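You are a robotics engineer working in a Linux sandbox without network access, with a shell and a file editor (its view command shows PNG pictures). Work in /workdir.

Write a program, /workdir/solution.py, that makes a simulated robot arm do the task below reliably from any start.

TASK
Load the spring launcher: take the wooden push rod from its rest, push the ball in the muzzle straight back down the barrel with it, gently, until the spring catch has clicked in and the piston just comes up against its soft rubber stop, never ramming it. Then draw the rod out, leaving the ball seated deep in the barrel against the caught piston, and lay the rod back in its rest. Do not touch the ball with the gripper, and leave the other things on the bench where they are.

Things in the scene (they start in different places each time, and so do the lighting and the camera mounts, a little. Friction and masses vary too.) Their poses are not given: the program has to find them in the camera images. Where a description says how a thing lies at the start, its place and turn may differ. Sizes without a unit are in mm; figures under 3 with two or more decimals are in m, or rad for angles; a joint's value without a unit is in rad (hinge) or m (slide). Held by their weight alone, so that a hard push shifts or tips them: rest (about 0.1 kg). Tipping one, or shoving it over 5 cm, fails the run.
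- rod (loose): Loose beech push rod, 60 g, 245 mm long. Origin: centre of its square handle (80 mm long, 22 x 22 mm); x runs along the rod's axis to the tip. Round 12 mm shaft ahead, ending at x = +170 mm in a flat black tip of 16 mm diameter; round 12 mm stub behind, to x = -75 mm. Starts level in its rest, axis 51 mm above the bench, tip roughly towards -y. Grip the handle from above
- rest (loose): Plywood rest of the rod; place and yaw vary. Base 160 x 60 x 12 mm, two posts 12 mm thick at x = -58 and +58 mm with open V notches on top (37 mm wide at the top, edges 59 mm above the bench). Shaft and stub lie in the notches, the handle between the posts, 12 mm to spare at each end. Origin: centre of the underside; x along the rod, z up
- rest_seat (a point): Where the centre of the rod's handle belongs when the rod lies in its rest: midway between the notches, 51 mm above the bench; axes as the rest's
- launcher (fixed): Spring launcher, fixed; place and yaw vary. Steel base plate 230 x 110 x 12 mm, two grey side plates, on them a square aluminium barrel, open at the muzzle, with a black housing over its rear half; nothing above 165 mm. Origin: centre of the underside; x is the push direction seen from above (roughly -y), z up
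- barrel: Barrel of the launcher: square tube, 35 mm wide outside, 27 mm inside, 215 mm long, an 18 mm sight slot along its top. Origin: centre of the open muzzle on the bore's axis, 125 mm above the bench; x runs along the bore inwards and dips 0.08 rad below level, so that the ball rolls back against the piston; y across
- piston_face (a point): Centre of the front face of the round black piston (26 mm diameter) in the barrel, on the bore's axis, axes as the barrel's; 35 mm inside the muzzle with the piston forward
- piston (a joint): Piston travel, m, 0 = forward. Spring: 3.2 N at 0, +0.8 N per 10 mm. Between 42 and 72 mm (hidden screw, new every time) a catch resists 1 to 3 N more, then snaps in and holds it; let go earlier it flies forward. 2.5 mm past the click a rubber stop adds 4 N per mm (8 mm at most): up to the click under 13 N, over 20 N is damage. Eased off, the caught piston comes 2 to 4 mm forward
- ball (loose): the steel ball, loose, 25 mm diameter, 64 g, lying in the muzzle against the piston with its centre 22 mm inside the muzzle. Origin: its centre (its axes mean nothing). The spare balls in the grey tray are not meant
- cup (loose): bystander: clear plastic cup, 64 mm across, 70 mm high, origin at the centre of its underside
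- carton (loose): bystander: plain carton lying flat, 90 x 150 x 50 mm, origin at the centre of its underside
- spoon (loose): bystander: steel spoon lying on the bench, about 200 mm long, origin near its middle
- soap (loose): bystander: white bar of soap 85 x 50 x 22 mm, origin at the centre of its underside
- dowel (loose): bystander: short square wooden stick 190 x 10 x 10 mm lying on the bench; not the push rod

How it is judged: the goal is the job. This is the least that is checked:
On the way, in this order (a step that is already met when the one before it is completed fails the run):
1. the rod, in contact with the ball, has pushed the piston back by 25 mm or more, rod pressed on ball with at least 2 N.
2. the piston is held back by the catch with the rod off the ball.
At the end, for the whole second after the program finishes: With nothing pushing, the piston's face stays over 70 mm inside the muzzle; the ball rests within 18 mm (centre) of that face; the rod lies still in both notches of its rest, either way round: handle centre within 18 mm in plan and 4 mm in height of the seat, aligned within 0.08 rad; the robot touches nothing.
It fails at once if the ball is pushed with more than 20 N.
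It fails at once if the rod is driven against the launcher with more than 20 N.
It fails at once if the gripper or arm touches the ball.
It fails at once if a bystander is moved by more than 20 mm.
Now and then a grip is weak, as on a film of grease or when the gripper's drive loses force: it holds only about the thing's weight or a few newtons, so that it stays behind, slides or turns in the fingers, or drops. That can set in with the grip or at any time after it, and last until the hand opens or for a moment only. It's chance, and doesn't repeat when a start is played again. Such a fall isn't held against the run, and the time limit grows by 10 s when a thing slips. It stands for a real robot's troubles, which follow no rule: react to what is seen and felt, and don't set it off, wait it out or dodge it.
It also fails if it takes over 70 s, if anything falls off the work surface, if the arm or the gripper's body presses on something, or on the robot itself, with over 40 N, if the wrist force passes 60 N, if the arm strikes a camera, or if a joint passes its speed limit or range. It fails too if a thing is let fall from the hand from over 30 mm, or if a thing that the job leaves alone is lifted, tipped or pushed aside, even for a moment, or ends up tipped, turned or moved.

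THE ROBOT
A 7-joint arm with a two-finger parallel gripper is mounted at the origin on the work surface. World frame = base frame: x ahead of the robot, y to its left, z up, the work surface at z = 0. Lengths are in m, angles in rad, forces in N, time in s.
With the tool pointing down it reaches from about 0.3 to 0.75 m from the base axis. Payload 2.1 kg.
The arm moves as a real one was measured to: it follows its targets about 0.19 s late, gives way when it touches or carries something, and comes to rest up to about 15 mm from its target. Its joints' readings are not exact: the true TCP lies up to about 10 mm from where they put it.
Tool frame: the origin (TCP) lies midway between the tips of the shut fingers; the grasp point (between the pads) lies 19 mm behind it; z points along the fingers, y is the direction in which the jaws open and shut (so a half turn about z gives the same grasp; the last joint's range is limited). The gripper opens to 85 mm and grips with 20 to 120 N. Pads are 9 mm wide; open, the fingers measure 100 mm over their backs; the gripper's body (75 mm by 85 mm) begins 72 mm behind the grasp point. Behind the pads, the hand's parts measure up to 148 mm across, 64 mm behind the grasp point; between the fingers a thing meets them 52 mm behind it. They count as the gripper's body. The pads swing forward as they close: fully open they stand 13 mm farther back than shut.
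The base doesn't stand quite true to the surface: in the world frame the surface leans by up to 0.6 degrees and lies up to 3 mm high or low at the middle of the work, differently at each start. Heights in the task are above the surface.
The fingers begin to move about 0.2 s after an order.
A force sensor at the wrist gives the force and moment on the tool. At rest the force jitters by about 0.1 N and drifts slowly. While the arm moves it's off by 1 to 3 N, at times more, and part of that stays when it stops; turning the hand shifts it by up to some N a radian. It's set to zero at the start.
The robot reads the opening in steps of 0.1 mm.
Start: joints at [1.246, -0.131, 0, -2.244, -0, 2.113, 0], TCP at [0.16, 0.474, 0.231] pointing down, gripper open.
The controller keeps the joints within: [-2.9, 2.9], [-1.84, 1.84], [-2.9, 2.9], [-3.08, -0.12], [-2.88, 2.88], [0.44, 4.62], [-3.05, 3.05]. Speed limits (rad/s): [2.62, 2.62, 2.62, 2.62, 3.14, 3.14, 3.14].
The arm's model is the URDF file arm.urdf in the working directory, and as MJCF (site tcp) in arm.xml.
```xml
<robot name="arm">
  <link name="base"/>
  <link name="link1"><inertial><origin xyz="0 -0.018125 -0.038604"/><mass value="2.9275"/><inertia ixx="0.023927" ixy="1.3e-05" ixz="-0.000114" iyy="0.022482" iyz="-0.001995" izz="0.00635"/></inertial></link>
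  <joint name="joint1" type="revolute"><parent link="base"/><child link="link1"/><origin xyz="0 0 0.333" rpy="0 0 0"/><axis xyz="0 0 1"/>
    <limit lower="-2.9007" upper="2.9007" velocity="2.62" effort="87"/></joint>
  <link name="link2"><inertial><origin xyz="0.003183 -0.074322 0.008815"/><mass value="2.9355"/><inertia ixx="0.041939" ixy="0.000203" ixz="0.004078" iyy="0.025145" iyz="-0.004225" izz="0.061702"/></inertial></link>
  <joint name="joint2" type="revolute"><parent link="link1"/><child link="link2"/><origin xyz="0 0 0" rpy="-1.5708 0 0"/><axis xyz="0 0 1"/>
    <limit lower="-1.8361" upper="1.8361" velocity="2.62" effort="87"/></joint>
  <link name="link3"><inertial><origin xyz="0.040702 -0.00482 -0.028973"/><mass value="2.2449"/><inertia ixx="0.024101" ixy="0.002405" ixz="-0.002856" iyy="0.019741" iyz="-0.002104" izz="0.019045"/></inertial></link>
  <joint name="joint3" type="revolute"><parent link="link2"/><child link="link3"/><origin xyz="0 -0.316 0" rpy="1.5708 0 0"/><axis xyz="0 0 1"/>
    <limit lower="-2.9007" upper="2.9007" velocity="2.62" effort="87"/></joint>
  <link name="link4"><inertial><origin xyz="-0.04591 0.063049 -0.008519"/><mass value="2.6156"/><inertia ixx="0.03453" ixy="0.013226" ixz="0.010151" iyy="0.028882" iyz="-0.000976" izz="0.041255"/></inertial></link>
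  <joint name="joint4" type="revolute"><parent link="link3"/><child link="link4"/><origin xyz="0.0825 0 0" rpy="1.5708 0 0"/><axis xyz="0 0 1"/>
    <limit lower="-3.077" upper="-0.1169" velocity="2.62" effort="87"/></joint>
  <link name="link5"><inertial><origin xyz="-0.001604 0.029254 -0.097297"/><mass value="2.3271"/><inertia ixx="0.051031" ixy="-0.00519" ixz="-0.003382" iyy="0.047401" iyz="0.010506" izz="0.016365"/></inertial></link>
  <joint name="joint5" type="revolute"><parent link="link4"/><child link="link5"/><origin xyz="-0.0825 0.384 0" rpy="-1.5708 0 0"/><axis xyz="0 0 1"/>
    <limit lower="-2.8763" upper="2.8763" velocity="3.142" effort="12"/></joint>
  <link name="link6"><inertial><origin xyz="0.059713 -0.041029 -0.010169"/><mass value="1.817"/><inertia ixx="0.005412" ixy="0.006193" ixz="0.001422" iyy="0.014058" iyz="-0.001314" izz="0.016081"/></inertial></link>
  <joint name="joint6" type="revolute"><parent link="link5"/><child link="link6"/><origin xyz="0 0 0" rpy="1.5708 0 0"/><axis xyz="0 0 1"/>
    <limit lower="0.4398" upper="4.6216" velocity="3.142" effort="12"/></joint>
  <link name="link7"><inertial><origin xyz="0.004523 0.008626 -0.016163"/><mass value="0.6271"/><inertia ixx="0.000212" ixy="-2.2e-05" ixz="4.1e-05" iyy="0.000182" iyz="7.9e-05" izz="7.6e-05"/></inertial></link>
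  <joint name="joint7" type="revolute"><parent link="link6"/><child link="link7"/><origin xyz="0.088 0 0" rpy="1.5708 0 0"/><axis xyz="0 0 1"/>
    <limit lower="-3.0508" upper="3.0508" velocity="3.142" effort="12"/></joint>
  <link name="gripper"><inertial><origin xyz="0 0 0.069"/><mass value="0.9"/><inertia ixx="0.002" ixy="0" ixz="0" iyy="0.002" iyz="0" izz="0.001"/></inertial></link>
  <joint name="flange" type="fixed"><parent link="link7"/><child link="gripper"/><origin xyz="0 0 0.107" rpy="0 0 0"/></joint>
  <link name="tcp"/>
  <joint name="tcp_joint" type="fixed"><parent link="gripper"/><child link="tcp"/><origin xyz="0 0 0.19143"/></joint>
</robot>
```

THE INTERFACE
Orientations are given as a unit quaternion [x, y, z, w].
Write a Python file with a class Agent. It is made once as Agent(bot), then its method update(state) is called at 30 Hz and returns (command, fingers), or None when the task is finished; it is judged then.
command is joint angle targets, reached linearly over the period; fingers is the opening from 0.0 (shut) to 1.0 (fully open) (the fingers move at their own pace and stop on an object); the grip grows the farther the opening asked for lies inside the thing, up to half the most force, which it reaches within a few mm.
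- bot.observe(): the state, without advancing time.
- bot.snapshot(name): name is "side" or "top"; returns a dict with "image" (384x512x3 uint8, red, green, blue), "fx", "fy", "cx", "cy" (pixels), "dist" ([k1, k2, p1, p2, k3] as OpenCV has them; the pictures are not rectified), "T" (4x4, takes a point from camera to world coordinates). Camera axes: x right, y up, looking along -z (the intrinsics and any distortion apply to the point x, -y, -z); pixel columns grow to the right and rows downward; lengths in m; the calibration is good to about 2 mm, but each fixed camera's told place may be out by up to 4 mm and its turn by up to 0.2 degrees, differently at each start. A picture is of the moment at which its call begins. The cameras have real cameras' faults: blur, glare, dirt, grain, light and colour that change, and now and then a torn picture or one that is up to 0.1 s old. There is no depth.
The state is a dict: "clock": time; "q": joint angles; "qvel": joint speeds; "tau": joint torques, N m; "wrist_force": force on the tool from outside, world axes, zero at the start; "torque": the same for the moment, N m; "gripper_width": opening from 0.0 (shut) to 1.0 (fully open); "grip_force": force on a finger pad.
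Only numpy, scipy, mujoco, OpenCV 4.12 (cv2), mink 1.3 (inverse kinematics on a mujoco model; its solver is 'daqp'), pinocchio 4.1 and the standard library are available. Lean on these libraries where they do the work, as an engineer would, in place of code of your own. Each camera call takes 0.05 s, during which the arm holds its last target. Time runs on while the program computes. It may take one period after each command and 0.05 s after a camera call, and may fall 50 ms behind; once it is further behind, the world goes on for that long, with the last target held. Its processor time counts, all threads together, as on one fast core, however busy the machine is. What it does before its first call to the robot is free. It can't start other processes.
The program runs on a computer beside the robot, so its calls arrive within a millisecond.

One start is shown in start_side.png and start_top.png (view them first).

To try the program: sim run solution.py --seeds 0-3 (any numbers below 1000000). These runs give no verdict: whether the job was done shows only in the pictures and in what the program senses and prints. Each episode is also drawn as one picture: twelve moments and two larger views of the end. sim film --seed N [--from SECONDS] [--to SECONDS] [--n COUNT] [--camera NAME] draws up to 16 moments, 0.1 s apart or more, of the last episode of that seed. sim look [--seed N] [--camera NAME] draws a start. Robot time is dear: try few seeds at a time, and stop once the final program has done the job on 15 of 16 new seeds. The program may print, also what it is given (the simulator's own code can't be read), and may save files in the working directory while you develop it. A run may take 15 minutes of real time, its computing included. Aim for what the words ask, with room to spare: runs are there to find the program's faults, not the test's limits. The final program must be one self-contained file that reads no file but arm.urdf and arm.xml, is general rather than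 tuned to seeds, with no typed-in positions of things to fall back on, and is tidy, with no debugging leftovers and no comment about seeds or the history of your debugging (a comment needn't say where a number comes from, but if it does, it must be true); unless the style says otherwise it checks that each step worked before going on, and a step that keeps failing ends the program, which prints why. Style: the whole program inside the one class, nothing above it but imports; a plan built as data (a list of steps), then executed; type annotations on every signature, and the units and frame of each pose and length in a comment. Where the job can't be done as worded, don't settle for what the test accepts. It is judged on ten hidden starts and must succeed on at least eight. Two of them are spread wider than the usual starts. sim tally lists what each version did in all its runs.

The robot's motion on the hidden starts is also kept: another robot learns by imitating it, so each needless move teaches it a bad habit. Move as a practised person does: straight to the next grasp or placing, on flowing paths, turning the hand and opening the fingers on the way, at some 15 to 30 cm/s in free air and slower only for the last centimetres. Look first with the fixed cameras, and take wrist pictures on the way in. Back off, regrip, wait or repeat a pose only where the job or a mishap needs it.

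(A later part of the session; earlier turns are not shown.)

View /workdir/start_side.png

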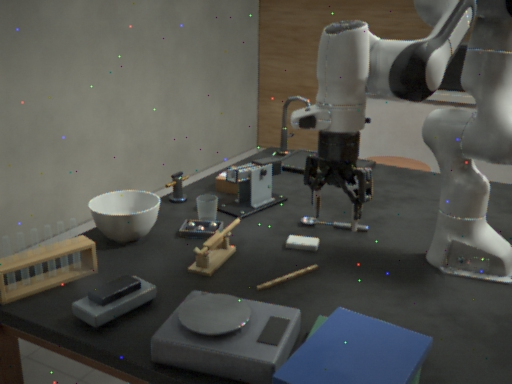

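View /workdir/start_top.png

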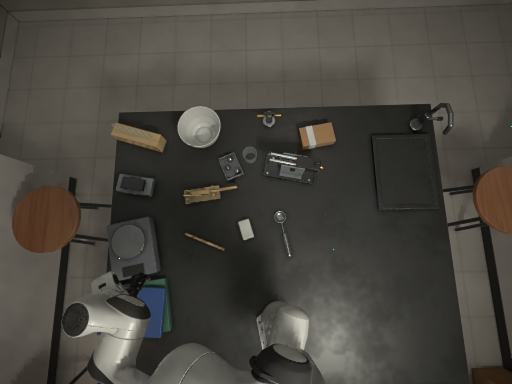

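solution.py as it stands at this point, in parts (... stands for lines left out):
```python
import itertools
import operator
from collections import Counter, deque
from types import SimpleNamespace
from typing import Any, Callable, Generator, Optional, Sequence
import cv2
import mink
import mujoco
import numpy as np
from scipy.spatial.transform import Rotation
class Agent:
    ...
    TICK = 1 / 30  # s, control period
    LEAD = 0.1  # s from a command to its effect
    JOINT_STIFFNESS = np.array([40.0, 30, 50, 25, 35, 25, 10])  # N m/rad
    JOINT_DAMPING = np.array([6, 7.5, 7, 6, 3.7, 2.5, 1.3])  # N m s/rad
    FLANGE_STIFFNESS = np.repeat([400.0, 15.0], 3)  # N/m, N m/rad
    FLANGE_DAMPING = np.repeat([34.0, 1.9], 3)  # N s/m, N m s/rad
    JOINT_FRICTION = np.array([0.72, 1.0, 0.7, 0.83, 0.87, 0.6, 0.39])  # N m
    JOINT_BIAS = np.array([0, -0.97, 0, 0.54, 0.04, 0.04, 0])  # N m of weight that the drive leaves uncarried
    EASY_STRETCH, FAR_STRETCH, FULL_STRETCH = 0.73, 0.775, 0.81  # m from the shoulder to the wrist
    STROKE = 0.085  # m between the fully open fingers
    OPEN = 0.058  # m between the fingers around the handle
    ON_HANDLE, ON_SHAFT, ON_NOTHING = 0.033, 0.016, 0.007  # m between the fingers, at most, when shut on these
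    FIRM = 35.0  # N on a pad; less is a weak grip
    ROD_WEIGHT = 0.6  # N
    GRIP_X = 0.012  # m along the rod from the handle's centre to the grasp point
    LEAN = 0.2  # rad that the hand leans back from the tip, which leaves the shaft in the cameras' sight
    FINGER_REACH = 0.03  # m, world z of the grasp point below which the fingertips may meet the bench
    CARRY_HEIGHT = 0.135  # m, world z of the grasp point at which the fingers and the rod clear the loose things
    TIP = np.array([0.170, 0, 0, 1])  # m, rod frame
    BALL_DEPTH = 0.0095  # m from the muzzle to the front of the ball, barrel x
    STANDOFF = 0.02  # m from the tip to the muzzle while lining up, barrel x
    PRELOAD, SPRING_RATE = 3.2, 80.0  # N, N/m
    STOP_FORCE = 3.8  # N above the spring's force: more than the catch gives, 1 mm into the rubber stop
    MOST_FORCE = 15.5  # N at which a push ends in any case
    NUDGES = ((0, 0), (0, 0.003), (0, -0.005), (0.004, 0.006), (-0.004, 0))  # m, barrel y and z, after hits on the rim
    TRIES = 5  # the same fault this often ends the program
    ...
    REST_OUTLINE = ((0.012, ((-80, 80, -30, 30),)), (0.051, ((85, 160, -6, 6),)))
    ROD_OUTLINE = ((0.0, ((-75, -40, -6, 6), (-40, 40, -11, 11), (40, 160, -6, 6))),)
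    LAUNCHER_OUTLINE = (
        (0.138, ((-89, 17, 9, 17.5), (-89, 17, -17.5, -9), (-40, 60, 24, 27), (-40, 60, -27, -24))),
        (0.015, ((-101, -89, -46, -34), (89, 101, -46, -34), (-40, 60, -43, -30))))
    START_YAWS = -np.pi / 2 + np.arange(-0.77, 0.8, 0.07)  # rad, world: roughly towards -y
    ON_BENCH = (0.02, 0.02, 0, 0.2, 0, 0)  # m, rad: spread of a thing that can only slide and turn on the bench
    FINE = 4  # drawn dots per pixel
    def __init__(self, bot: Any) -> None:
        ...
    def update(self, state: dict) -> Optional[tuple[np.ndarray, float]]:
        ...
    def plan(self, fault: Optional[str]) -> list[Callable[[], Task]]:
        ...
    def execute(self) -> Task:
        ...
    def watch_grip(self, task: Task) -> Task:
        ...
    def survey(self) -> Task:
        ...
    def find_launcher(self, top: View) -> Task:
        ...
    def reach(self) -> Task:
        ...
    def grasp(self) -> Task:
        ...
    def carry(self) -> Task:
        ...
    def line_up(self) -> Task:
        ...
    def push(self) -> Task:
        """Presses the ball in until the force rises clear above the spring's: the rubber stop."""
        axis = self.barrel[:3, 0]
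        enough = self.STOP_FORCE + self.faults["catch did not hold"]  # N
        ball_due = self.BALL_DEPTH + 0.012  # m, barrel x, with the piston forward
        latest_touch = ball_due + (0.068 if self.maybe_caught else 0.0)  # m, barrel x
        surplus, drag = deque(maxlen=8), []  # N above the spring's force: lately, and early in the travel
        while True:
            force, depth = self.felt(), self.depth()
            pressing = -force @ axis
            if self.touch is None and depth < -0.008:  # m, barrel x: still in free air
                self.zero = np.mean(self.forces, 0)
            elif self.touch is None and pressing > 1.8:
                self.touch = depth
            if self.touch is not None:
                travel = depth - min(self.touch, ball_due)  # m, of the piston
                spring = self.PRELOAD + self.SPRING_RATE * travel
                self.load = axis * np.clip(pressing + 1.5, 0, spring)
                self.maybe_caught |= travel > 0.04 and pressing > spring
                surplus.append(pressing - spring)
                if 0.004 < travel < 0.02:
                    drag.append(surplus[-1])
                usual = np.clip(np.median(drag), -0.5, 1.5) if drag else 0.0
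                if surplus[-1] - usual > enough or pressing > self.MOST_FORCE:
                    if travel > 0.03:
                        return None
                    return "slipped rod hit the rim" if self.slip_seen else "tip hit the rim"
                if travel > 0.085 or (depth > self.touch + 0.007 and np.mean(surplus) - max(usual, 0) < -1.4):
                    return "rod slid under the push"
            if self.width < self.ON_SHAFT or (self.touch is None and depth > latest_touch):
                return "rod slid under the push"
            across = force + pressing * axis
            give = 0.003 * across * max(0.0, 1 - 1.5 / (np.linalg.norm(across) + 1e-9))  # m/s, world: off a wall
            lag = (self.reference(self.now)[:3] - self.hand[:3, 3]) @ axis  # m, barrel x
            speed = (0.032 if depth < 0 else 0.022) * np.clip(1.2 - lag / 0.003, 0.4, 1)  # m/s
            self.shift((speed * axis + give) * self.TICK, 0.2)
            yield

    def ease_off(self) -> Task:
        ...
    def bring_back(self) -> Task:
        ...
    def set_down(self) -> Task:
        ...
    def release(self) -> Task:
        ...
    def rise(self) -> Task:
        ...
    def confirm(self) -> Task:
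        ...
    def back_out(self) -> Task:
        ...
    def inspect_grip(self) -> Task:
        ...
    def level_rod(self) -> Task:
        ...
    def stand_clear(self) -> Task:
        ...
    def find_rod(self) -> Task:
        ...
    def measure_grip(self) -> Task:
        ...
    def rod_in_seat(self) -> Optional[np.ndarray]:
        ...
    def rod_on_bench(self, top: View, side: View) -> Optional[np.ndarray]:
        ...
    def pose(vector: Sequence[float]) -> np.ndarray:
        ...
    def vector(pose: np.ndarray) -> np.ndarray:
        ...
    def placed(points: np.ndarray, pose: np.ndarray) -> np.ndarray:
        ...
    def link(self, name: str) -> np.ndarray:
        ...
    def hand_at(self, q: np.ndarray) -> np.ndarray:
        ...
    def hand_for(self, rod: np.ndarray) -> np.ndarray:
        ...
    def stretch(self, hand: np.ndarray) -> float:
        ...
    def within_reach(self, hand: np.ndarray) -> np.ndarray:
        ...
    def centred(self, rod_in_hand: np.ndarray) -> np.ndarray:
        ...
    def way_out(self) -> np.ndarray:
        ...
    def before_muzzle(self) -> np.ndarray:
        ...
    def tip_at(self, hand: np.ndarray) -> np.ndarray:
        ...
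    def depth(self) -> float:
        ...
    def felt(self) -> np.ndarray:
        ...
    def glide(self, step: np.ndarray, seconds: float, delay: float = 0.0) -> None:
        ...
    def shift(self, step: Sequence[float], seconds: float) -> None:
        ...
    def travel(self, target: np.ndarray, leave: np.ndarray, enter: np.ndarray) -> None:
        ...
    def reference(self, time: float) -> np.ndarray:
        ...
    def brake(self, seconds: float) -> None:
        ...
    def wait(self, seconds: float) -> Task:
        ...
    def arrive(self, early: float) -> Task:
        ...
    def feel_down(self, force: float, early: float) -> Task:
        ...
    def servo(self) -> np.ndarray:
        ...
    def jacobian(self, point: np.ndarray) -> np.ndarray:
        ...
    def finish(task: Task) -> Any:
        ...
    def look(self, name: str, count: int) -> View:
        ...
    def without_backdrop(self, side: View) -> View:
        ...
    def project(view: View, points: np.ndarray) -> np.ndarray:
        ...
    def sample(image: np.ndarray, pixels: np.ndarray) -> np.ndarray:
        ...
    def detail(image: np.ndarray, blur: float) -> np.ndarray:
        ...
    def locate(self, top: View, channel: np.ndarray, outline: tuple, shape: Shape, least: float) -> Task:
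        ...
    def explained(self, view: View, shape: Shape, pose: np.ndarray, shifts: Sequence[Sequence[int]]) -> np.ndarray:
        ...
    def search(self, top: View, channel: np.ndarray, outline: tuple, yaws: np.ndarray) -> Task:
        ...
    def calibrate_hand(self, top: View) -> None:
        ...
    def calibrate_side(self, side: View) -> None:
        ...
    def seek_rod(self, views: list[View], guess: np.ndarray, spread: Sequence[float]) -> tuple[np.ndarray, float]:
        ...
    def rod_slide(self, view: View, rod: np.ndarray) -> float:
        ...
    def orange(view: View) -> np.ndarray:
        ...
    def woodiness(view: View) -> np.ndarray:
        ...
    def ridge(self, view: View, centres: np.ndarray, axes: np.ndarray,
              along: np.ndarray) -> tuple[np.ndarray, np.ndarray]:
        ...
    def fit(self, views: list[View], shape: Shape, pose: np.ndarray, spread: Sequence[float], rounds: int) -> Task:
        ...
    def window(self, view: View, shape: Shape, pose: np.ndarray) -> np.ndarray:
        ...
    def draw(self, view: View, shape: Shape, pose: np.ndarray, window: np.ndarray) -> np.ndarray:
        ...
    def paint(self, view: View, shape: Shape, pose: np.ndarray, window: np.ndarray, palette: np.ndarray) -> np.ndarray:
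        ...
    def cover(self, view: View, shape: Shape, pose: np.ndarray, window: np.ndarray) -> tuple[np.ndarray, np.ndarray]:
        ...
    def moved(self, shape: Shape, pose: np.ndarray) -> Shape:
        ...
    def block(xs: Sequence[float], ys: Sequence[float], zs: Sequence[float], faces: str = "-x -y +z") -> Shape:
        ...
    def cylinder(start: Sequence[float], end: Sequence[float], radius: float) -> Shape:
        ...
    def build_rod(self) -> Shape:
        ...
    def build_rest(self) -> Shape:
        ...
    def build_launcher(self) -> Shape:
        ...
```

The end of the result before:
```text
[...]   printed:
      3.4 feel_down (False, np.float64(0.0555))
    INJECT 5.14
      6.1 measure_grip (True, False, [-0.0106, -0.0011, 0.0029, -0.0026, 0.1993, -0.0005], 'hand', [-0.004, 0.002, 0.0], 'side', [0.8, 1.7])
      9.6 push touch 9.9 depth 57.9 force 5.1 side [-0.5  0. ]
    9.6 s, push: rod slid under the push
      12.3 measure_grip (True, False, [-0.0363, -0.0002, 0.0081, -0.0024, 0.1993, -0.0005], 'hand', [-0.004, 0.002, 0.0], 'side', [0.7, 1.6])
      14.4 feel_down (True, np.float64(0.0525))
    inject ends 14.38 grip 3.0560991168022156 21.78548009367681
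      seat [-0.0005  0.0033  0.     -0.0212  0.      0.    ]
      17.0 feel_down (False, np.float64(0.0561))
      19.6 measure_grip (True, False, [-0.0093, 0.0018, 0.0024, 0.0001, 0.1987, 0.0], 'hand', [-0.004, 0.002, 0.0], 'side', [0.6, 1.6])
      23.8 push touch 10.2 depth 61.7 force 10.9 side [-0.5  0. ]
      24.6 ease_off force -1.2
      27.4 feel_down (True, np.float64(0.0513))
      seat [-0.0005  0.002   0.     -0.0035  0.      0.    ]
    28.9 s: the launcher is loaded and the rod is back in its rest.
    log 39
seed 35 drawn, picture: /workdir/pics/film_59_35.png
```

```bash
cd /workdir && cat > dev/e14.py <<'E'
exec(open('dev/e1.py').read())
rep('''                self.touch = depth
''','''                self.touch = depth
            elif self.touch is not None and pressing < 0.9 and depth < ball_due:  # it was only a graze on the rim
                self.touch, self.load, drag = None, np.zeros(3), []
                surplus.clear()
''')
save()
E
python dev/e14.py; sed -n 1,365p solution.py
```

```text
import itertools
import operator
from collections import Counter, deque
from types import SimpleNamespace
from typing import Any, Callable, Generator, Optional, Sequence

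import cv2
import mink
import mujoco
import numpy as np
from scipy.spatial.transform import Rotation


class Agent:
    """Loads the spring launcher with the push rod and lays the rod back in its rest.

    Units are m, rad, N and s unless a comment says mm or px. "World" is the base frame as the top
    camera sees it. A pose is a 4x4 matrix, in the world unless it is named a_in_b; a vector is the
    same as [x, y, z, yaw, pitch, roll]; a spread is the uncertainty of each of these six, in the
    thing's own frame, 0 where it is held fixed. The hand frame lies at the grasp point, with x towards
    the held rod's tip, y across the jaws and z up the fingers. The things' frames are the task's.
    """

    Task = Generator[None, None, Any]  # yields once per control period; a step returns a fault or None
    Shape = list[tuple[np.ndarray, np.ndarray]]  # convex patches (corners in m, outward normal), far ones first
    View = SimpleNamespace  # a picture, its calibration and the hand's pose when it was taken

    # The arm's drive: springs and dampers on the joints and on the flange, working against dry friction.
    TICK = 1 / 30  # s, control period
    LEAD = 0.1  # s from a command to its effect
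    JOINT_STIFFNESS = np.array([40.0, 30, 50, 25, 35, 25, 10])  # N m/rad
    JOINT_DAMPING = np.array([6, 7.5, 7, 6, 3.7, 2.5, 1.3])  # N m s/rad
    FLANGE_STIFFNESS = np.repeat([400.0, 15.0], 3)  # N/m, N m/rad
    FLANGE_DAMPING = np.repeat([34.0, 1.9], 3)  # N s/m, N m s/rad
    JOINT_FRICTION = np.array([0.72, 1.0, 0.7, 0.83, 0.87, 0.6, 0.39])  # N m
    JOINT_BIAS = np.array([0, -0.97, 0, 0.54, 0.04, 0.04, 0])  # N m of weight that the drive leaves uncarried
    EASY_STRETCH, FAR_STRETCH, FULL_STRETCH = 0.73, 0.775, 0.81  # m from the shoulder to the wrist

    STROKE = 0.085  # m between the fully open fingers
    OPEN = 0.058  # m between the fingers around the handle
    ON_HANDLE, ON_SHAFT, ON_NOTHING = 0.033, 0.016, 0.007  # m between the fingers, at most, when shut on these
    FIRM = 35.0  # N on a pad; less is a weak grip
    ROD_WEIGHT = 0.6  # N
    GRIP_X = 0.012  # m along the rod from the handle's centre to the grasp point
    LEAN = 0.2  # rad that the hand leans back from the tip, which leaves the shaft in the cameras' sight
    FINGER_REACH = 0.03  # m, world z of the grasp point below which the fingertips may meet the bench
    CARRY_HEIGHT = 0.135  # m, world z of the grasp point at which the fingers and the rod clear the loose things
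    TIP = np.array([0.170, 0, 0, 1])  # m, rod frame
    BALL_DEPTH = 0.0095  # m from the muzzle to the front of the ball, barrel x
    STANDOFF = 0.02  # m from the tip to the muzzle while lining up, barrel x
    PRELOAD, SPRING_RATE = 3.2, 80.0  # N, N/m
    STOP_FORCE = 3.8  # N above the spring's force: more than the catch gives, 1 mm into the rubber stop
    MOST_FORCE = 15.5  # N at which a push ends in any case
    NUDGES = ((0, 0), (0, 0.003), (0, -0.005), (0.004, 0.006), (-0.004, 0))  # m, barrel y and z, after hits on the rim
    TRIES = 5  # the same fault this often ends the program

    # Outlines seen from above: (height in m, bright rectangles as x0, x1, y0, y1 in mm in the thing's frame).
    REST_OUTLINE = ((0.012, ((-80, 80, -30, 30),)), (0.051, ((85, 160, -6, 6),)))
    ROD_OUTLINE = ((0.0, ((-75, -40, -6, 6), (-40, 40, -11, 11), (40, 160, -6, 6))),)
    LAUNCHER_OUTLINE = (
        (0.138, ((-89, 17, 9, 17.5), (-89, 17, -17.5, -9), (-40, 60, 24, 27), (-40, 60, -27, -24))),
        (0.015, ((-101, -89, -46, -34), (89, 101, -46, -34), (-40, 60, -43, -30))))
    START_YAWS = -np.pi / 2 + np.arange(-0.77, 0.8, 0.07)  # rad, world: roughly towards -y
    ON_BENCH = (0.02, 0.02, 0, 0.2, 0, 0)  # m, rad: spread of a thing that can only slide and turn on the bench
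    FINE = 4  # drawn dots per pixel

    def __init__(self, bot: Any) -> None:
        cv2.setNumThreads(1)
        self.bot = bot
        self.model = mujoco.MjModel.from_xml_path("arm.xml")
        self.model.joint("joint4").range[1] = -0.6  # rad; keeps the elbow from straightening
        self.data = mujoco.MjData(self.model)
        self.ik = mink.Configuration(self.model)
        self.reach_task = mink.FrameTask("tcp", "site", 1.0, 1.0)
        self.elbow_task = mink.PostureTask(self.model, [0, 0, 0.05, 0, 0, 0, 0])
        self.elbow_task.set_target(np.zeros(7))

        self.barrel_in_launcher = self.pose([-0.0973, 0, 0.125, 0, 0.08, 0])  # m, rad, launcher frame
        self.seat_in_rest = self.pose([0, 0, 0.051, 0, 0, 0])  # m, rad, rest frame
        self.tool_in_hand = self.pose([0, 0, -0.019, 0, np.pi, 0])  # m, rad, hand frame
        self.rod_in_hand = np.eye(4)  # m, hand frame
        self.rod_shape, self.rest_shape = self.build_rod(), self.build_rest()
        self.launcher_shape = self.build_launcher()
        self.rod = self.rest = self.launcher = self.barrel = None  # poses, m, world, once seen
        self.hand_shift = np.zeros(3)  # m, world: from where the joints put the hand to where it is seen
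        self.side_shift = np.zeros(2)  # px that bring the side camera into agreement with the top one
        self.first_view = None  # top picture of the undisturbed scene
        self.backdrops = []  # two side pictures without the rod before the muzzle, the arm in different places

        self.state, self.now = {}, 0.0
        self.hand, self.width = np.eye(4), self.STROKE  # as sensed: pose, m, world; m between the fingers
        self.home = self.goal = None  # the hand's vector at the start and after the strokes; m, rad, world
        self.strokes = []  # moves under way: (start in s, duration in s, change of the hand's vector)
        self.trail = deque(maxlen=12)  # (time, wanted joint angles)
        self.forces = deque(maxlen=10)  # latest wrist forces, N, world
        self.zero = np.zeros(3)  # N, world: what the wrist sensor last read with nothing touched
        self.touch = None  # m, barrel x of the tip when it met the ball
        self.integral = np.zeros(7)  # N m
        self.load = np.zeros(3)  # N, world: what the rod's tip is expected to press with
        self.fingers = self.OPEN  # m
        self.holding = self.maybe_caught = self.loaded = False
        self.doubt = self.slip_seen = False  # the rod may have moved in the fingers; it was seen to have
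        self.faults = Counter()
        self.chore = iter(())  # picture work done alongside the motion
        self.program = self.execute()

    def update(self, state: dict) -> Optional[tuple[np.ndarray, float]]:
        self.state, self.now = state, state["clock"]
        self.hand = self.hand_at(state["q"])
        self.width = state["gripper_width"] * self.STROKE
        self.forces.append(state["wrist_force"])
        if not self.trail:
            self.home = self.goal = self.vector(self.hand)
            self.ik.update(state["q"])
            self.trail.append((self.now, self.ik.q))
        next(self.chore, None)
        if next(self.program, "finished") == "finished":
            return None
        return self.servo(), self.fingers / self.STROKE

    # ------------------------------------------------------------------ the plan

    def plan(self, fault: Optional[str]) -> list[Callable[[], Task]]:
        """The steps that finish the job from the start, or from the given fault."""
        take = [self.reach, self.grasp]
        load = [] if self.loaded else [self.carry, self.line_up, self.push, self.ease_off]
        put_back = [self.bring_back, self.set_down, self.release, self.confirm]
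        regrip = [] if self.loaded else [self.bring_back, self.set_down, self.release, self.find_rod, *take]
        return {
            None: [self.survey, *take, *load, *put_back],
            "scene not recognised": [self.stand_clear, self.survey, *take, *load, *put_back],
            "rod not in the fingers": [self.release, self.find_rod, *take, *load, *put_back],
            "rod not seated": [self.find_rod, *take, *put_back],
            "rod not found": [self.find_rod, *take, *load, *put_back],
            "way to the rod blocked": [self.rise, self.find_rod, *take, *load, *put_back],
            "rod slid under the push": [self.back_out, self.inspect_grip, *regrip, *load, *put_back],
            "rod held askew": [self.level_rod, *regrip, *load, *put_back],
            "rod met the rest early": [self.rise, self.inspect_grip, *regrip, *load, *put_back],
            "tip hit the rim": [self.back_out, *load[1:], *put_back],
            "slipped rod hit the rim": [self.back_out, *regrip, *load, *put_back],
            "catch did not hold": [*load[2:], *put_back],
            "grip in doubt after the push": [self.back_out, self.inspect_grip, *put_back],
        }[fault]

    def execute(self) -> Task:
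        steps = self.plan(None)
        while steps:
            step = steps.pop(0)
            fault = yield from self.watch_grip(step())
            if fault:
                self.brake(0.25)
                self.doubt = True
                self.faults[fault] += 1
                print(f"{self.now:.1f} s, {step.__name__}: {fault}")
                if self.faults[fault] >= self.TRIES:
                    print(f"Giving up: {fault}, {self.TRIES} times.")
                    return
                steps = self.plan(fault)
        print(f"{self.now:.1f} s: the launcher is loaded and the rod is back in its rest.")

    def watch_grip(self, task: Task) -> Task:
        """Runs a step, and breaks it off if the fingers close on nothing."""
        while not (self.holding and self.width < self.ON_NOTHING):
            self.doubt |= self.holding and self.state["grip_force"] < self.FIRM
            try:
                next(task)
            except StopIteration as end:
                return end.value
            yield
        self.holding = False
        return "rod not in the fingers"

    # ------------------------------------------------------------------ the job's steps

    def survey(self) -> Task:
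        """Finds the rod in its rest; the launcher is worked out while the arm sets off."""
        self.first_view = top = self.look("top", 3)
        shape = self.rest_shape + self.moved(self.rod_shape, self.seat_in_rest)
        self.rest = self.finish(self.locate(top, self.orange(top), self.REST_OUTLINE, shape, 1.4))
        if self.rest is not None:
            seat = self.rest @ self.seat_in_rest
            slide = np.clip(self.rod_slide(top, seat), -0.01, 0.01)  # m, rod x
            self.rod = seat @ self.pose([slide, 0, 0, 0, 0, 0])
            self.backdrops = [self.look("side", 2).image] * 2
            self.chore = self.find_launcher(top)
        yield
        return "scene not recognised" if self.rest is None else None

    def find_launcher(self, top: View) -> Task:
        grey = top.image.mean(2)
        self.launcher = yield from self.locate(top, grey, self.LAUNCHER_OUTLINE, self.launcher_shape, 1.05)
        if self.launcher is not None:
            self.barrel = self.launcher @ self.barrel_in_launcher

    def reach(self) -> Task:
        """Brings the open fingers down around the handle, checking the wrist's true place on the way."""
        hand = self.vector(self.rod @ self.pose([self.GRIP_X, 0, 0, 0, -self.LEAN, 0]))  # m, rad, world
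        hand[4] = np.clip(hand[4], -0.5, 0.2)
        on_bench = hand[2] < self.FINGER_REACH
        hand[2] = max(hand[2], self.FINGER_REACH)
        self.fingers = 0.8 * self.OPEN if on_bench else self.OPEN
        self.travel(self.within_reach(hand), np.zeros(3), np.array([0, 0, -0.09]))  # m, world
        yield from self.arrive(0.6)
        self.calibrate_hand(self.look("top", 1))
        if on_bench:
            yield from self.arrive(0.4)
            self.shift([0, 0, -0.022], 1.8)  # m, world: down until the fingertips meet the bench
            yield from self.feel_down(3.0, 0)
            self.shift([0, 0, self.hand[2, 3] + 0.005 - self.goal[2]], 0.4)  # m, world: room for the pads' swing
            yield from self.arrive(0.2)
        elif (yield from self.feel_down(8.0, 0.3)):
            return "way to the rod blocked"
        return "scene not recognised" if self.barrel is None else None

    def grasp(self) -> Task:
        """Shuts the fingers and checks that the rod is between them."""
        self.fingers = 0.0
        deadline = self.now + 1.0
        yield from self.wait(0.25)
        self.backdrops[1] = self.look("side", 2).image
        while self.now < deadline and (self.width > self.ON_HANDLE or self.state["grip_force"] < self.FIRM):
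            yield
        if not self.ON_NOTHING < self.width < self.ON_HANDLE:
            return "rod not in the fingers"
        self.rod_in_hand = self.centred(np.linalg.inv(self.hand) @ self.rod)
        if self.rod[2, 3] < 0.012:  # m, world z; the fingertips have just touched the bench that the rod lies on
            self.rod_in_hand[2, 3] = -0.011  # m, hand z
        self.holding, self.slip_seen = True, False
        self.doubt = np.linalg.norm(self.rod[:3, 3] - (self.rest @ self.seat_in_rest)[:3, 3]) > 0.015  # m, world

    def carry(self) -> Task:
        """Lifts the rod and brings its tip before the muzzle, along the bore."""
        self.travel(self.before_muzzle(), self.way_out(), 0.025 * self.barrel[:3, 0])  # m, world
        yield from self.arrive(0.25)

    def line_up(self) -> Task:
        """Measures the rod against the barrel and steers its tip onto the bore's axis."""
        seen = yield from self.measure_grip()
        along, _, _, _, pitch, _ = self.vector(self.rod_in_hand)  # m, rad, hand frame
        weak = self.state["grip_force"] < self.FIRM
        if not seen or weak or abs(along) > 0.03 or abs(pitch - self.LEAN) > 0.22 or self.width < self.ON_SHAFT:
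            return "rod held askew"
        self.zero, self.touch = np.mean(self.forces, 0), None
        step = self.before_muzzle() - self.goal  # m, rad, world
        self.glide(step, 0.55 + 15 * np.linalg.norm(step[:3]))
        yield from self.arrive(0.7)

    def push(self) -> Task:
        """Presses the ball in until the force rises clear above the spring's: the rubber stop."""
        axis = self.barrel[:3, 0]
        enough = self.STOP_FORCE + self.faults["catch did not hold"]  # N
        ball_due = self.BALL_DEPTH + 0.012  # m, barrel x, with the piston forward
        latest_touch = ball_due + (0.068 if self.maybe_caught else 0.0)  # m, barrel x
        surplus, drag = deque(maxlen=8), []  # N above the spring's force: lately, and early in the travel
        while True:
            force, depth = self.felt(), self.depth()
            pressing = -force @ axis
            if self.touch is None and depth < -0.008:  # m, barrel x: still in free air
                self.zero = np.mean(self.forces, 0)
            elif self.touch is None and pressing > 1.8:
                self.touch = depth
            elif self.touch is not None and pressing < 0.9 and depth < ball_due:  # it was only a graze on the rim
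                self.touch, self.load, drag = None, np.zeros(3), []
                surplus.clear()
            if self.touch is not None:
                travel = depth - min(self.touch, ball_due)  # m, of the piston
                spring = self.PRELOAD + self.SPRING_RATE * travel
                self.load = axis * np.clip(pressing + 1.5, 0, spring)
                self.maybe_caught |= travel > 0.04 and pressing > spring
                surplus.append(pressing - spring)
                if 0.004 < travel < 0.02:
                    drag.append(surplus[-1])
                usual = np.clip(np.median(drag), -0.5, 1.5) if drag else 0.0
                if surplus[-1] - usual > enough or pressing > self.MOST_FORCE:
                    if travel > 0.03:
                        return None
                    return "slipped rod hit the rim" if self.slip_seen else "tip hit the rim"
                if travel > 0.085 or (depth > self.touch + 0.007 and np.mean(surplus) - max(usual, 0) < -1.4):
                    return "rod slid under the push"
            if self.width < self.ON_SHAFT or (self.touch is None and depth > latest_touch):
                return "rod slid under the push"
            across = force + pressing * axis
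            give = 0.003 * across * max(0.0, 1 - 1.5 / (np.linalg.norm(across) + 1e-9))  # m/s, world: off a wall
            lag = (self.reference(self.now)[:3] - self.hand[:3, 3]) @ axis  # m, barrel x
            speed = (0.032 if depth < 0 else 0.022) * np.clip(1.2 - lag / 0.003, 0.4, 1)  # m/s
            self.shift((speed * axis + give) * self.TICK, 0.2)
            yield

    def ease_off(self) -> Task:
        """Backs off the piston; if the catch holds, the spring does not follow."""
        axis, deepest = self.barrel[:3, 0], self.depth()
        self.brake(0)
        self.shift(-0.005 * axis, 0.3)  # m, world: promptly off the rubber
        self.shift(-0.03 * axis, 1.3)  # m, world
        while self.depth() > deepest - 0.012 and self.strokes:  # m, barrel x
            self.load = 0.9 * self.load
            yield
        self.load = np.zeros(3)
        self.loaded = -self.felt() @ axis < 3.5  # N
        if not self.loaded:
            return "catch did not hold"
        return "grip in doubt after the push" if self.doubt else None

    def bring_back(self) -> Task:
        """Draws the rod out of the barrel, if it is in, and carries it over the notches."""
        leave = self.way_out()
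        self.rod_in_hand = self.centred(self.rod_in_hand)
        held_at = np.linalg.inv(self.rod_in_hand)[0, 3]  # m, rod x; the fingers must miss the post at 0.058
        aside = np.clip(0.038 - held_at, -0.009, 0) if held_at < 0.058 else np.clip(0.078 - held_at, 0, 0.009)
        target = self.hand_for(self.rest @ self.seat_in_rest @ self.pose([aside, 0, 0.004, 0, 0, 0]))  # m, seat frame
        self.travel(target, leave, np.array([0, 0, min(target[2] - self.goal[2] - leave[2], -0.07)]))  # m, world
        yield from self.arrive(0.6)

    def set_down(self) -> Task:
        """Lowers the rod until the notches are felt to carry it; on a second try, hard enough to swing it level."""
        force, tolerance = (7.0, 0.025) if self.faults["rod met the rest early"] else (2.5, 0.01)  # N, m
        seat_height = self.goal[2] - 0.004  # m, world z of the hand
        self.shift([0, 0, -0.009], 1.2)  # m, world
        yield from self.feel_down(force, 0.2)
        return "rod met the rest early" if self.hand[2, 3] - seat_height > tolerance else None

    def release(self) -> Task:
        """Opens the fingers and lifts them off the rod."""
        self.holding, self.fingers, self.load = False, self.OPEN, np.zeros(3)
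        deadline = self.now + 1.2
        while self.width < 0.03 and self.now < deadline:  # m
            yield
        yield from self.rise()

    def rise(self) -> Task:
        """Straight up to carrying height, or a little if the hand is there already."""
        lift = max(self.CARRY_HEIGHT - self.goal[2], 0.04)  # m, world z
        self.shift([0, 0, lift], 0.55 + lift / 0.25)
        yield from self.arrive(0.1)

    def confirm(self) -> Task:
        """Checks by camera that the rod lies in its notches."""
        seated = self.rod_in_seat()
        yield
        return None if seated is not None else "rod not seated"

    # ------------------------------------------------------------------ steps after a mishap

    def back_out(self) -> Task:
        """Draws the rod back to the muzzle, slowly enough for the ball to stay on the piston."""
        distance = max(self.tip_at(self.pose(self.goal))[0] + self.STANDOFF, 0)  # m, barrel x
        self.shift(-distance * self.barrel[:3, 0], 0.7 + distance / 0.05)
        while self.strokes:
            self.load = 0.95 * self.load
            yield
        self.load = np.zeros(3)

    def inspect_grip(self) -> Task:
        """Finds out how the rod now lies in the fingers and makes it fit to carry."""
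        yield from self.measure_grip()
        yield from self.level_rod()

    def level_rod(self) -> Task:
        """If the rod has swung in the fingers, lifts its tip clear of the bench and turns the hand to level it."""
        rod = self.pose(self.goal) @ self.rod_in_hand  # m, world
        dip = self.vector(rod)[4]  # rad
        if abs(dip) > 0.2:
            level = self.goal + [0, 0, max(0.11 - (rod @ self.TIP)[2], 0), 0, -dip, 0]  # m, rad, world
            step = self.within_reach(level) - self.goal
            self.glide(step, 0.9 + abs(step[4]))
```

```bash
cd /workdir/dev && python - <<'E'
import pickle,numpy as np
for k in range(19,41):
    log,pics,v=pickle.load(open('runs/%03d.pkl'%k,'rb'))
    t=np.array([l['clock'] for l in log]);f=np.array([l['fing'] for l in log]);g=np.array([l['grip_force'] for l in log])
    if not (f==0).any(): continue
    i=np.argmax(f==0);j=i+np.argmax(g[i:]>35);print(k,round(t[j]-t[i],2),np.median(g[j:j+20]).round(1),end=' | ')
E
```

```text
19 0.47 58.6 | 20 0.47 58.6 | 21 0.47 58.8 | 22 0.47 58.6 | 23 0.47 58.6 | 24 0.47 58.6 | 25 0.47 60.0 | 26 0.47 58.6 | 27 0.47 58.6 | 28 0.47 58.6 | 29 0.47 58.6 | 30 0.47 58.6 | 31 0.47 58.6 | 32 0.47 58.6 | 33 0.47 58.6 | 34 0.47 58.6 | 35 0.47 58.8 | 36 0.47 58.6 | 37 0.47 58.6 | 38 0.47 58.6 | 39 0.47 58.6 | 40 0.47 58.6 |
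```

```bash
cd /workdir && cat > dev/e15.py <<'E'
exec(open('dev/e1.py').read())
rep('''checks that the rod is between them."""
        self.fingers = 0.0
        deadline = self.now + 1.0''','''checks that they hold the rod firmly."""
        self.fingers = 0.0
        deadline = self.now + 0.8''')
rep('''            return "rod not in the fingers"
        self.rod_in_hand = self.centred(''','''            return "rod not in the fingers"
        if self.state["grip_force"] < self.FIRM:
            return "grip weak from the start"
        self.rod_in_hand = self.centred(''')
rep('''            "rod not seated": [''','''            "grip weak from the start": [self.release, self.grasp, *load, *put_back],
            "rod not seated": [''')
body('release','''
    def release(self) -> Task:
        """Opens the fingers until they are clear of the handle."""
        self.holding, self.fingers, self.load = False, self.OPEN, np.zeros(3)
        deadline = self.now + 1.2
        while self.width < 0.03 and self.now < deadline:  # m
            yield
''')
rep("self.set_down, self.release, self.confirm]","self.set_down, self.release, self.rise, self.confirm]")
rep('''        take = [self.reach, self.grasp]
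''','''        take = [self.reach, self.grasp]
        lay_down = [self.bring_back, self.set_down, self.release, self.rise]
''')
rep("put_back = [self.bring_back, self.set_down, self.release, self.rise, self.confirm]","put_back = [*lay_down, self.confirm]")
rep("else [self.bring_back, self.set_down, self.release, self.find_rod, *take]","else [*lay_down, self.find_rod, *take]")
rep('"rod not in the fingers": [self.release, self.find_rod','"rod not in the fingers": [self.release, self.rise, self.find_rod')
save()
E
python dev/e15.py; sed -n 122,146p solution.py; sim run solution.py --seeds 100-103
```

```text

    def plan(self, fault: Optional[str]) -> list[Callable[[], Task]]:
        """The steps that finish the job from the start, or from the given fault."""
        take = [self.reach, self.grasp]
        lay_down = [self.bring_back, self.set_down, self.release, self.rise]
        load = [] if self.loaded else [self.carry, self.line_up, self.push, self.ease_off]
        put_back = [*lay_down, self.confirm]
        regrip = [] if self.loaded else [*lay_down, self.find_rod, *take]
        return {
            None: [self.survey, *take, *load, *put_back],
            "scene not recognised": [self.stand_clear, self.survey, *take, *load, *put_back],
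            "rod not in the fingers": [self.release, self.rise, self.find_rod, *take, *load, *put_back],
            "grip weak from the start": [self.release, self.grasp, *load, *put_back],
            "rod not seated": [self.find_rod, *take, *put_back],
            "rod not found": [self.find_rod, *take, *load, *put_back],
            "way to the rod blocked": [self.rise, self.find_rod, *take, *load, *put_back],
            "rod slid under the push": [self.back_out, self.inspect_grip, *regrip, *load, *put_back],
            "rod held askew": [self.level_rod, *regrip, *load, *put_back],
            "rod met the rest early": [self.rise, self.inspect_grip, *regrip, *load, *put_back],
            "tip hit the rim": [self.back_out, *load[1:], *put_back],
            "slipped rod hit the rim": [self.back_out, *regrip, *load, *put_back],
            "catch did not hold": [*load[2:], *put_back],
            "grip in doubt after the push": [self.back_out, self.inspect_grip, *put_back],
        }[fault]

seed 100: ran (18.14 s, 0.17 s of it while the program computed)
  peaks (forces smoothed over 0.04 s; joint_speed as a share of its limit): {'wrist_N': 13.21, 'joint_speed': 0.31}
  printed:
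    16.8 s: the launcher is loaded and the rod is back in its rest.
seed 101: ran (19.12 s, 0.12 s of it while the program computed)
  peaks (forces smoothed over 0.04 s; joint_speed as a share of its limit): {'wrist_N': 12.52, 'joint_speed': 0.28}
  printed:
    17.8 s: the launcher is loaded and the rod is back in its rest.
seed 102: ran (18.78 s, 0.12 s of it while the program computed)
  peaks (forces smoothed over 0.04 s; joint_speed as a share of its limit): {'wrist_N': 14.27, 'joint_speed': 0.41}
  printed:
    17.5 s: the launcher is loaded and the rod is back in its rest.
seed 103: ran (18.42 s, 0.12 s of it while the program computed)
  peaks (forces smoothed over 0.04 s; joint_speed as a share of its limit): {'wrist_N': 13.57, 'joint_speed': 0.23}
  printed:
    17.1 s: the launcher is loaded and the rod is back in its rest.
seed 100 drawn, picture: /workdir/pics/film_63_100.png
seed 101 drawn, picture: /workdir/pics/film_63_101.png
seed 102 drawn, picture: /workdir/pics/film_63_102.png
seed 103 drawn, picture: /workdir/pics/film_63_103.png
4 run
```

View /workdir/pics/film_63_100.png

View /workdir/pics/film_63_102.png

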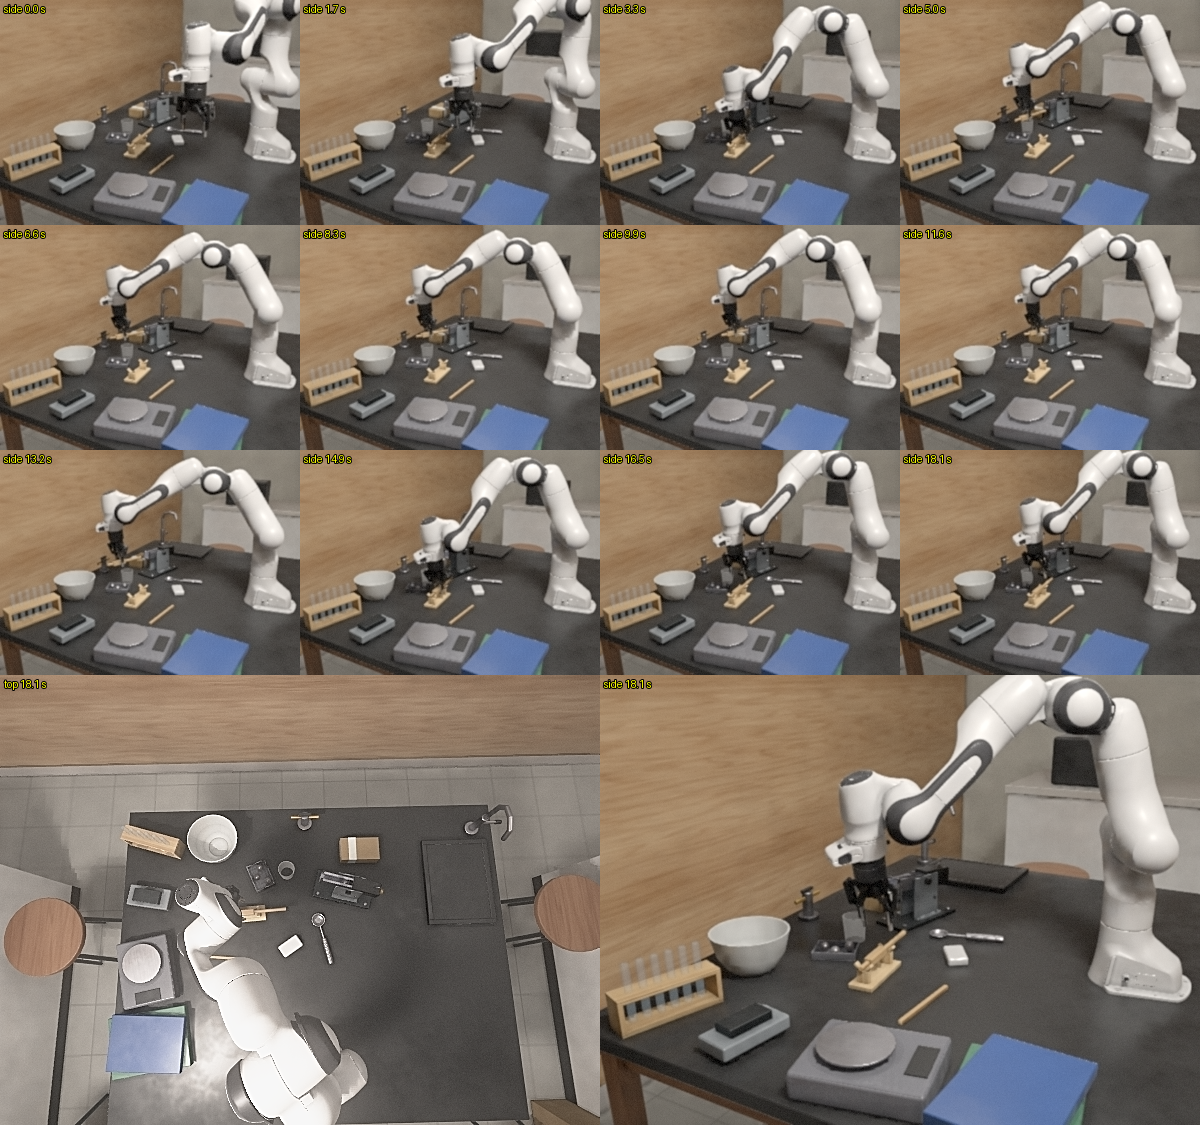

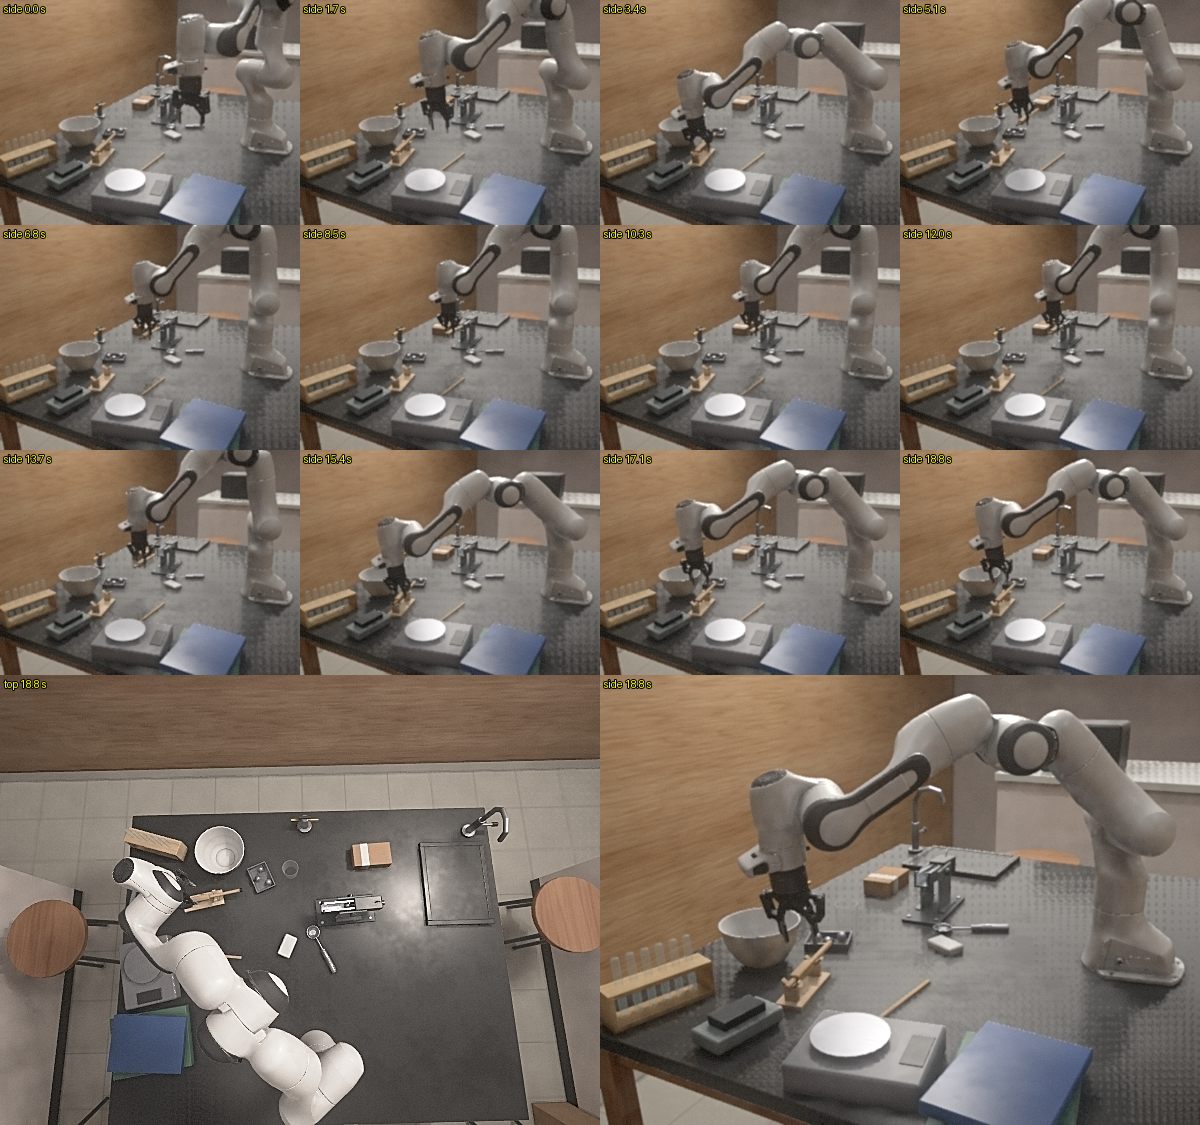

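```bash
cd /workdir && md5sum solution.py && sim run solution.py --seeds 104-109
```

```text
5420bd3b93e81dbd104aaf07769c9cc5  solution.py
seed 104: ran (28.74 s, 0.12 s of it while the program computed)
  peaks (forces smoothed over 0.04 s; joint_speed as a share of its limit): {'wrist_N': 12.19, 'joint_speed': 0.25}
  printed:
    6.7 s, line_up: rod held askew
    27.4 s: the launcher is loaded and the rod is back in its rest.
seed 105: ran (17.62 s, 0.12 s of it while the program computed)
  peaks (forces smoothed over 0.04 s; joint_speed as a share of its limit): {'wrist_N': 12.82, 'joint_speed': 0.26}
  printed:
    16.3 s: the launcher is loaded and the rod is back in its rest.
seed 106: ran (19.49 s, 0.19 s of it while the program computed)
  peaks (forces smoothed over 0.04 s; joint_speed as a share of its limit): {'wrist_N': 11.86, 'joint_speed': 0.21}
  printed:
    7.2 s, push: tip hit the rim
    18.2 s: the launcher is loaded and the rod is back in its rest.
seed 107: ran (16.49 s, 0.12 s of it while the program computed)
  peaks (forces smoothed over 0.04 s; joint_speed as a share of its limit): {'wrist_N': 14.47, 'joint_speed': 0.28}
  printed:
    15.2 s: the launcher is loaded and the rod is back in its rest.
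seed 108: ran (18.07 s, 0.11 s of it while the program computed)
  peaks (forces smoothed over 0.04 s; joint_speed as a share of its limit): {'wrist_N': 14.03, 'joint_speed': 0.33}
  printed:
    16.8 s: the launcher is loaded and the rod is back in its rest.
seed 109: ran (17.61 s, 0.11 s of it while the program computed)
  peaks (forces smoothed over 0.04 s; joint_speed as a share of its limit): {'wrist_N': 12.64, 'joint_speed': 0.38}
  printed:
    16.3 s: the launcher is loaded and the rod is back in its rest.
seed 104 drawn, picture: /workdir/pics/film_69_104.png
seed 105 drawn, picture: /workdir/pics/film_69_105.png
seed 106 drawn, picture: /workdir/pics/film_69_106.png
seed 107 drawn, picture: /workdir/pics/film_69_107.png
seed 108 drawn, picture: /workdir/pics/film_69_108.png
seed 109 drawn, picture: /workdir/pics/film_69_109.png
6 run
```

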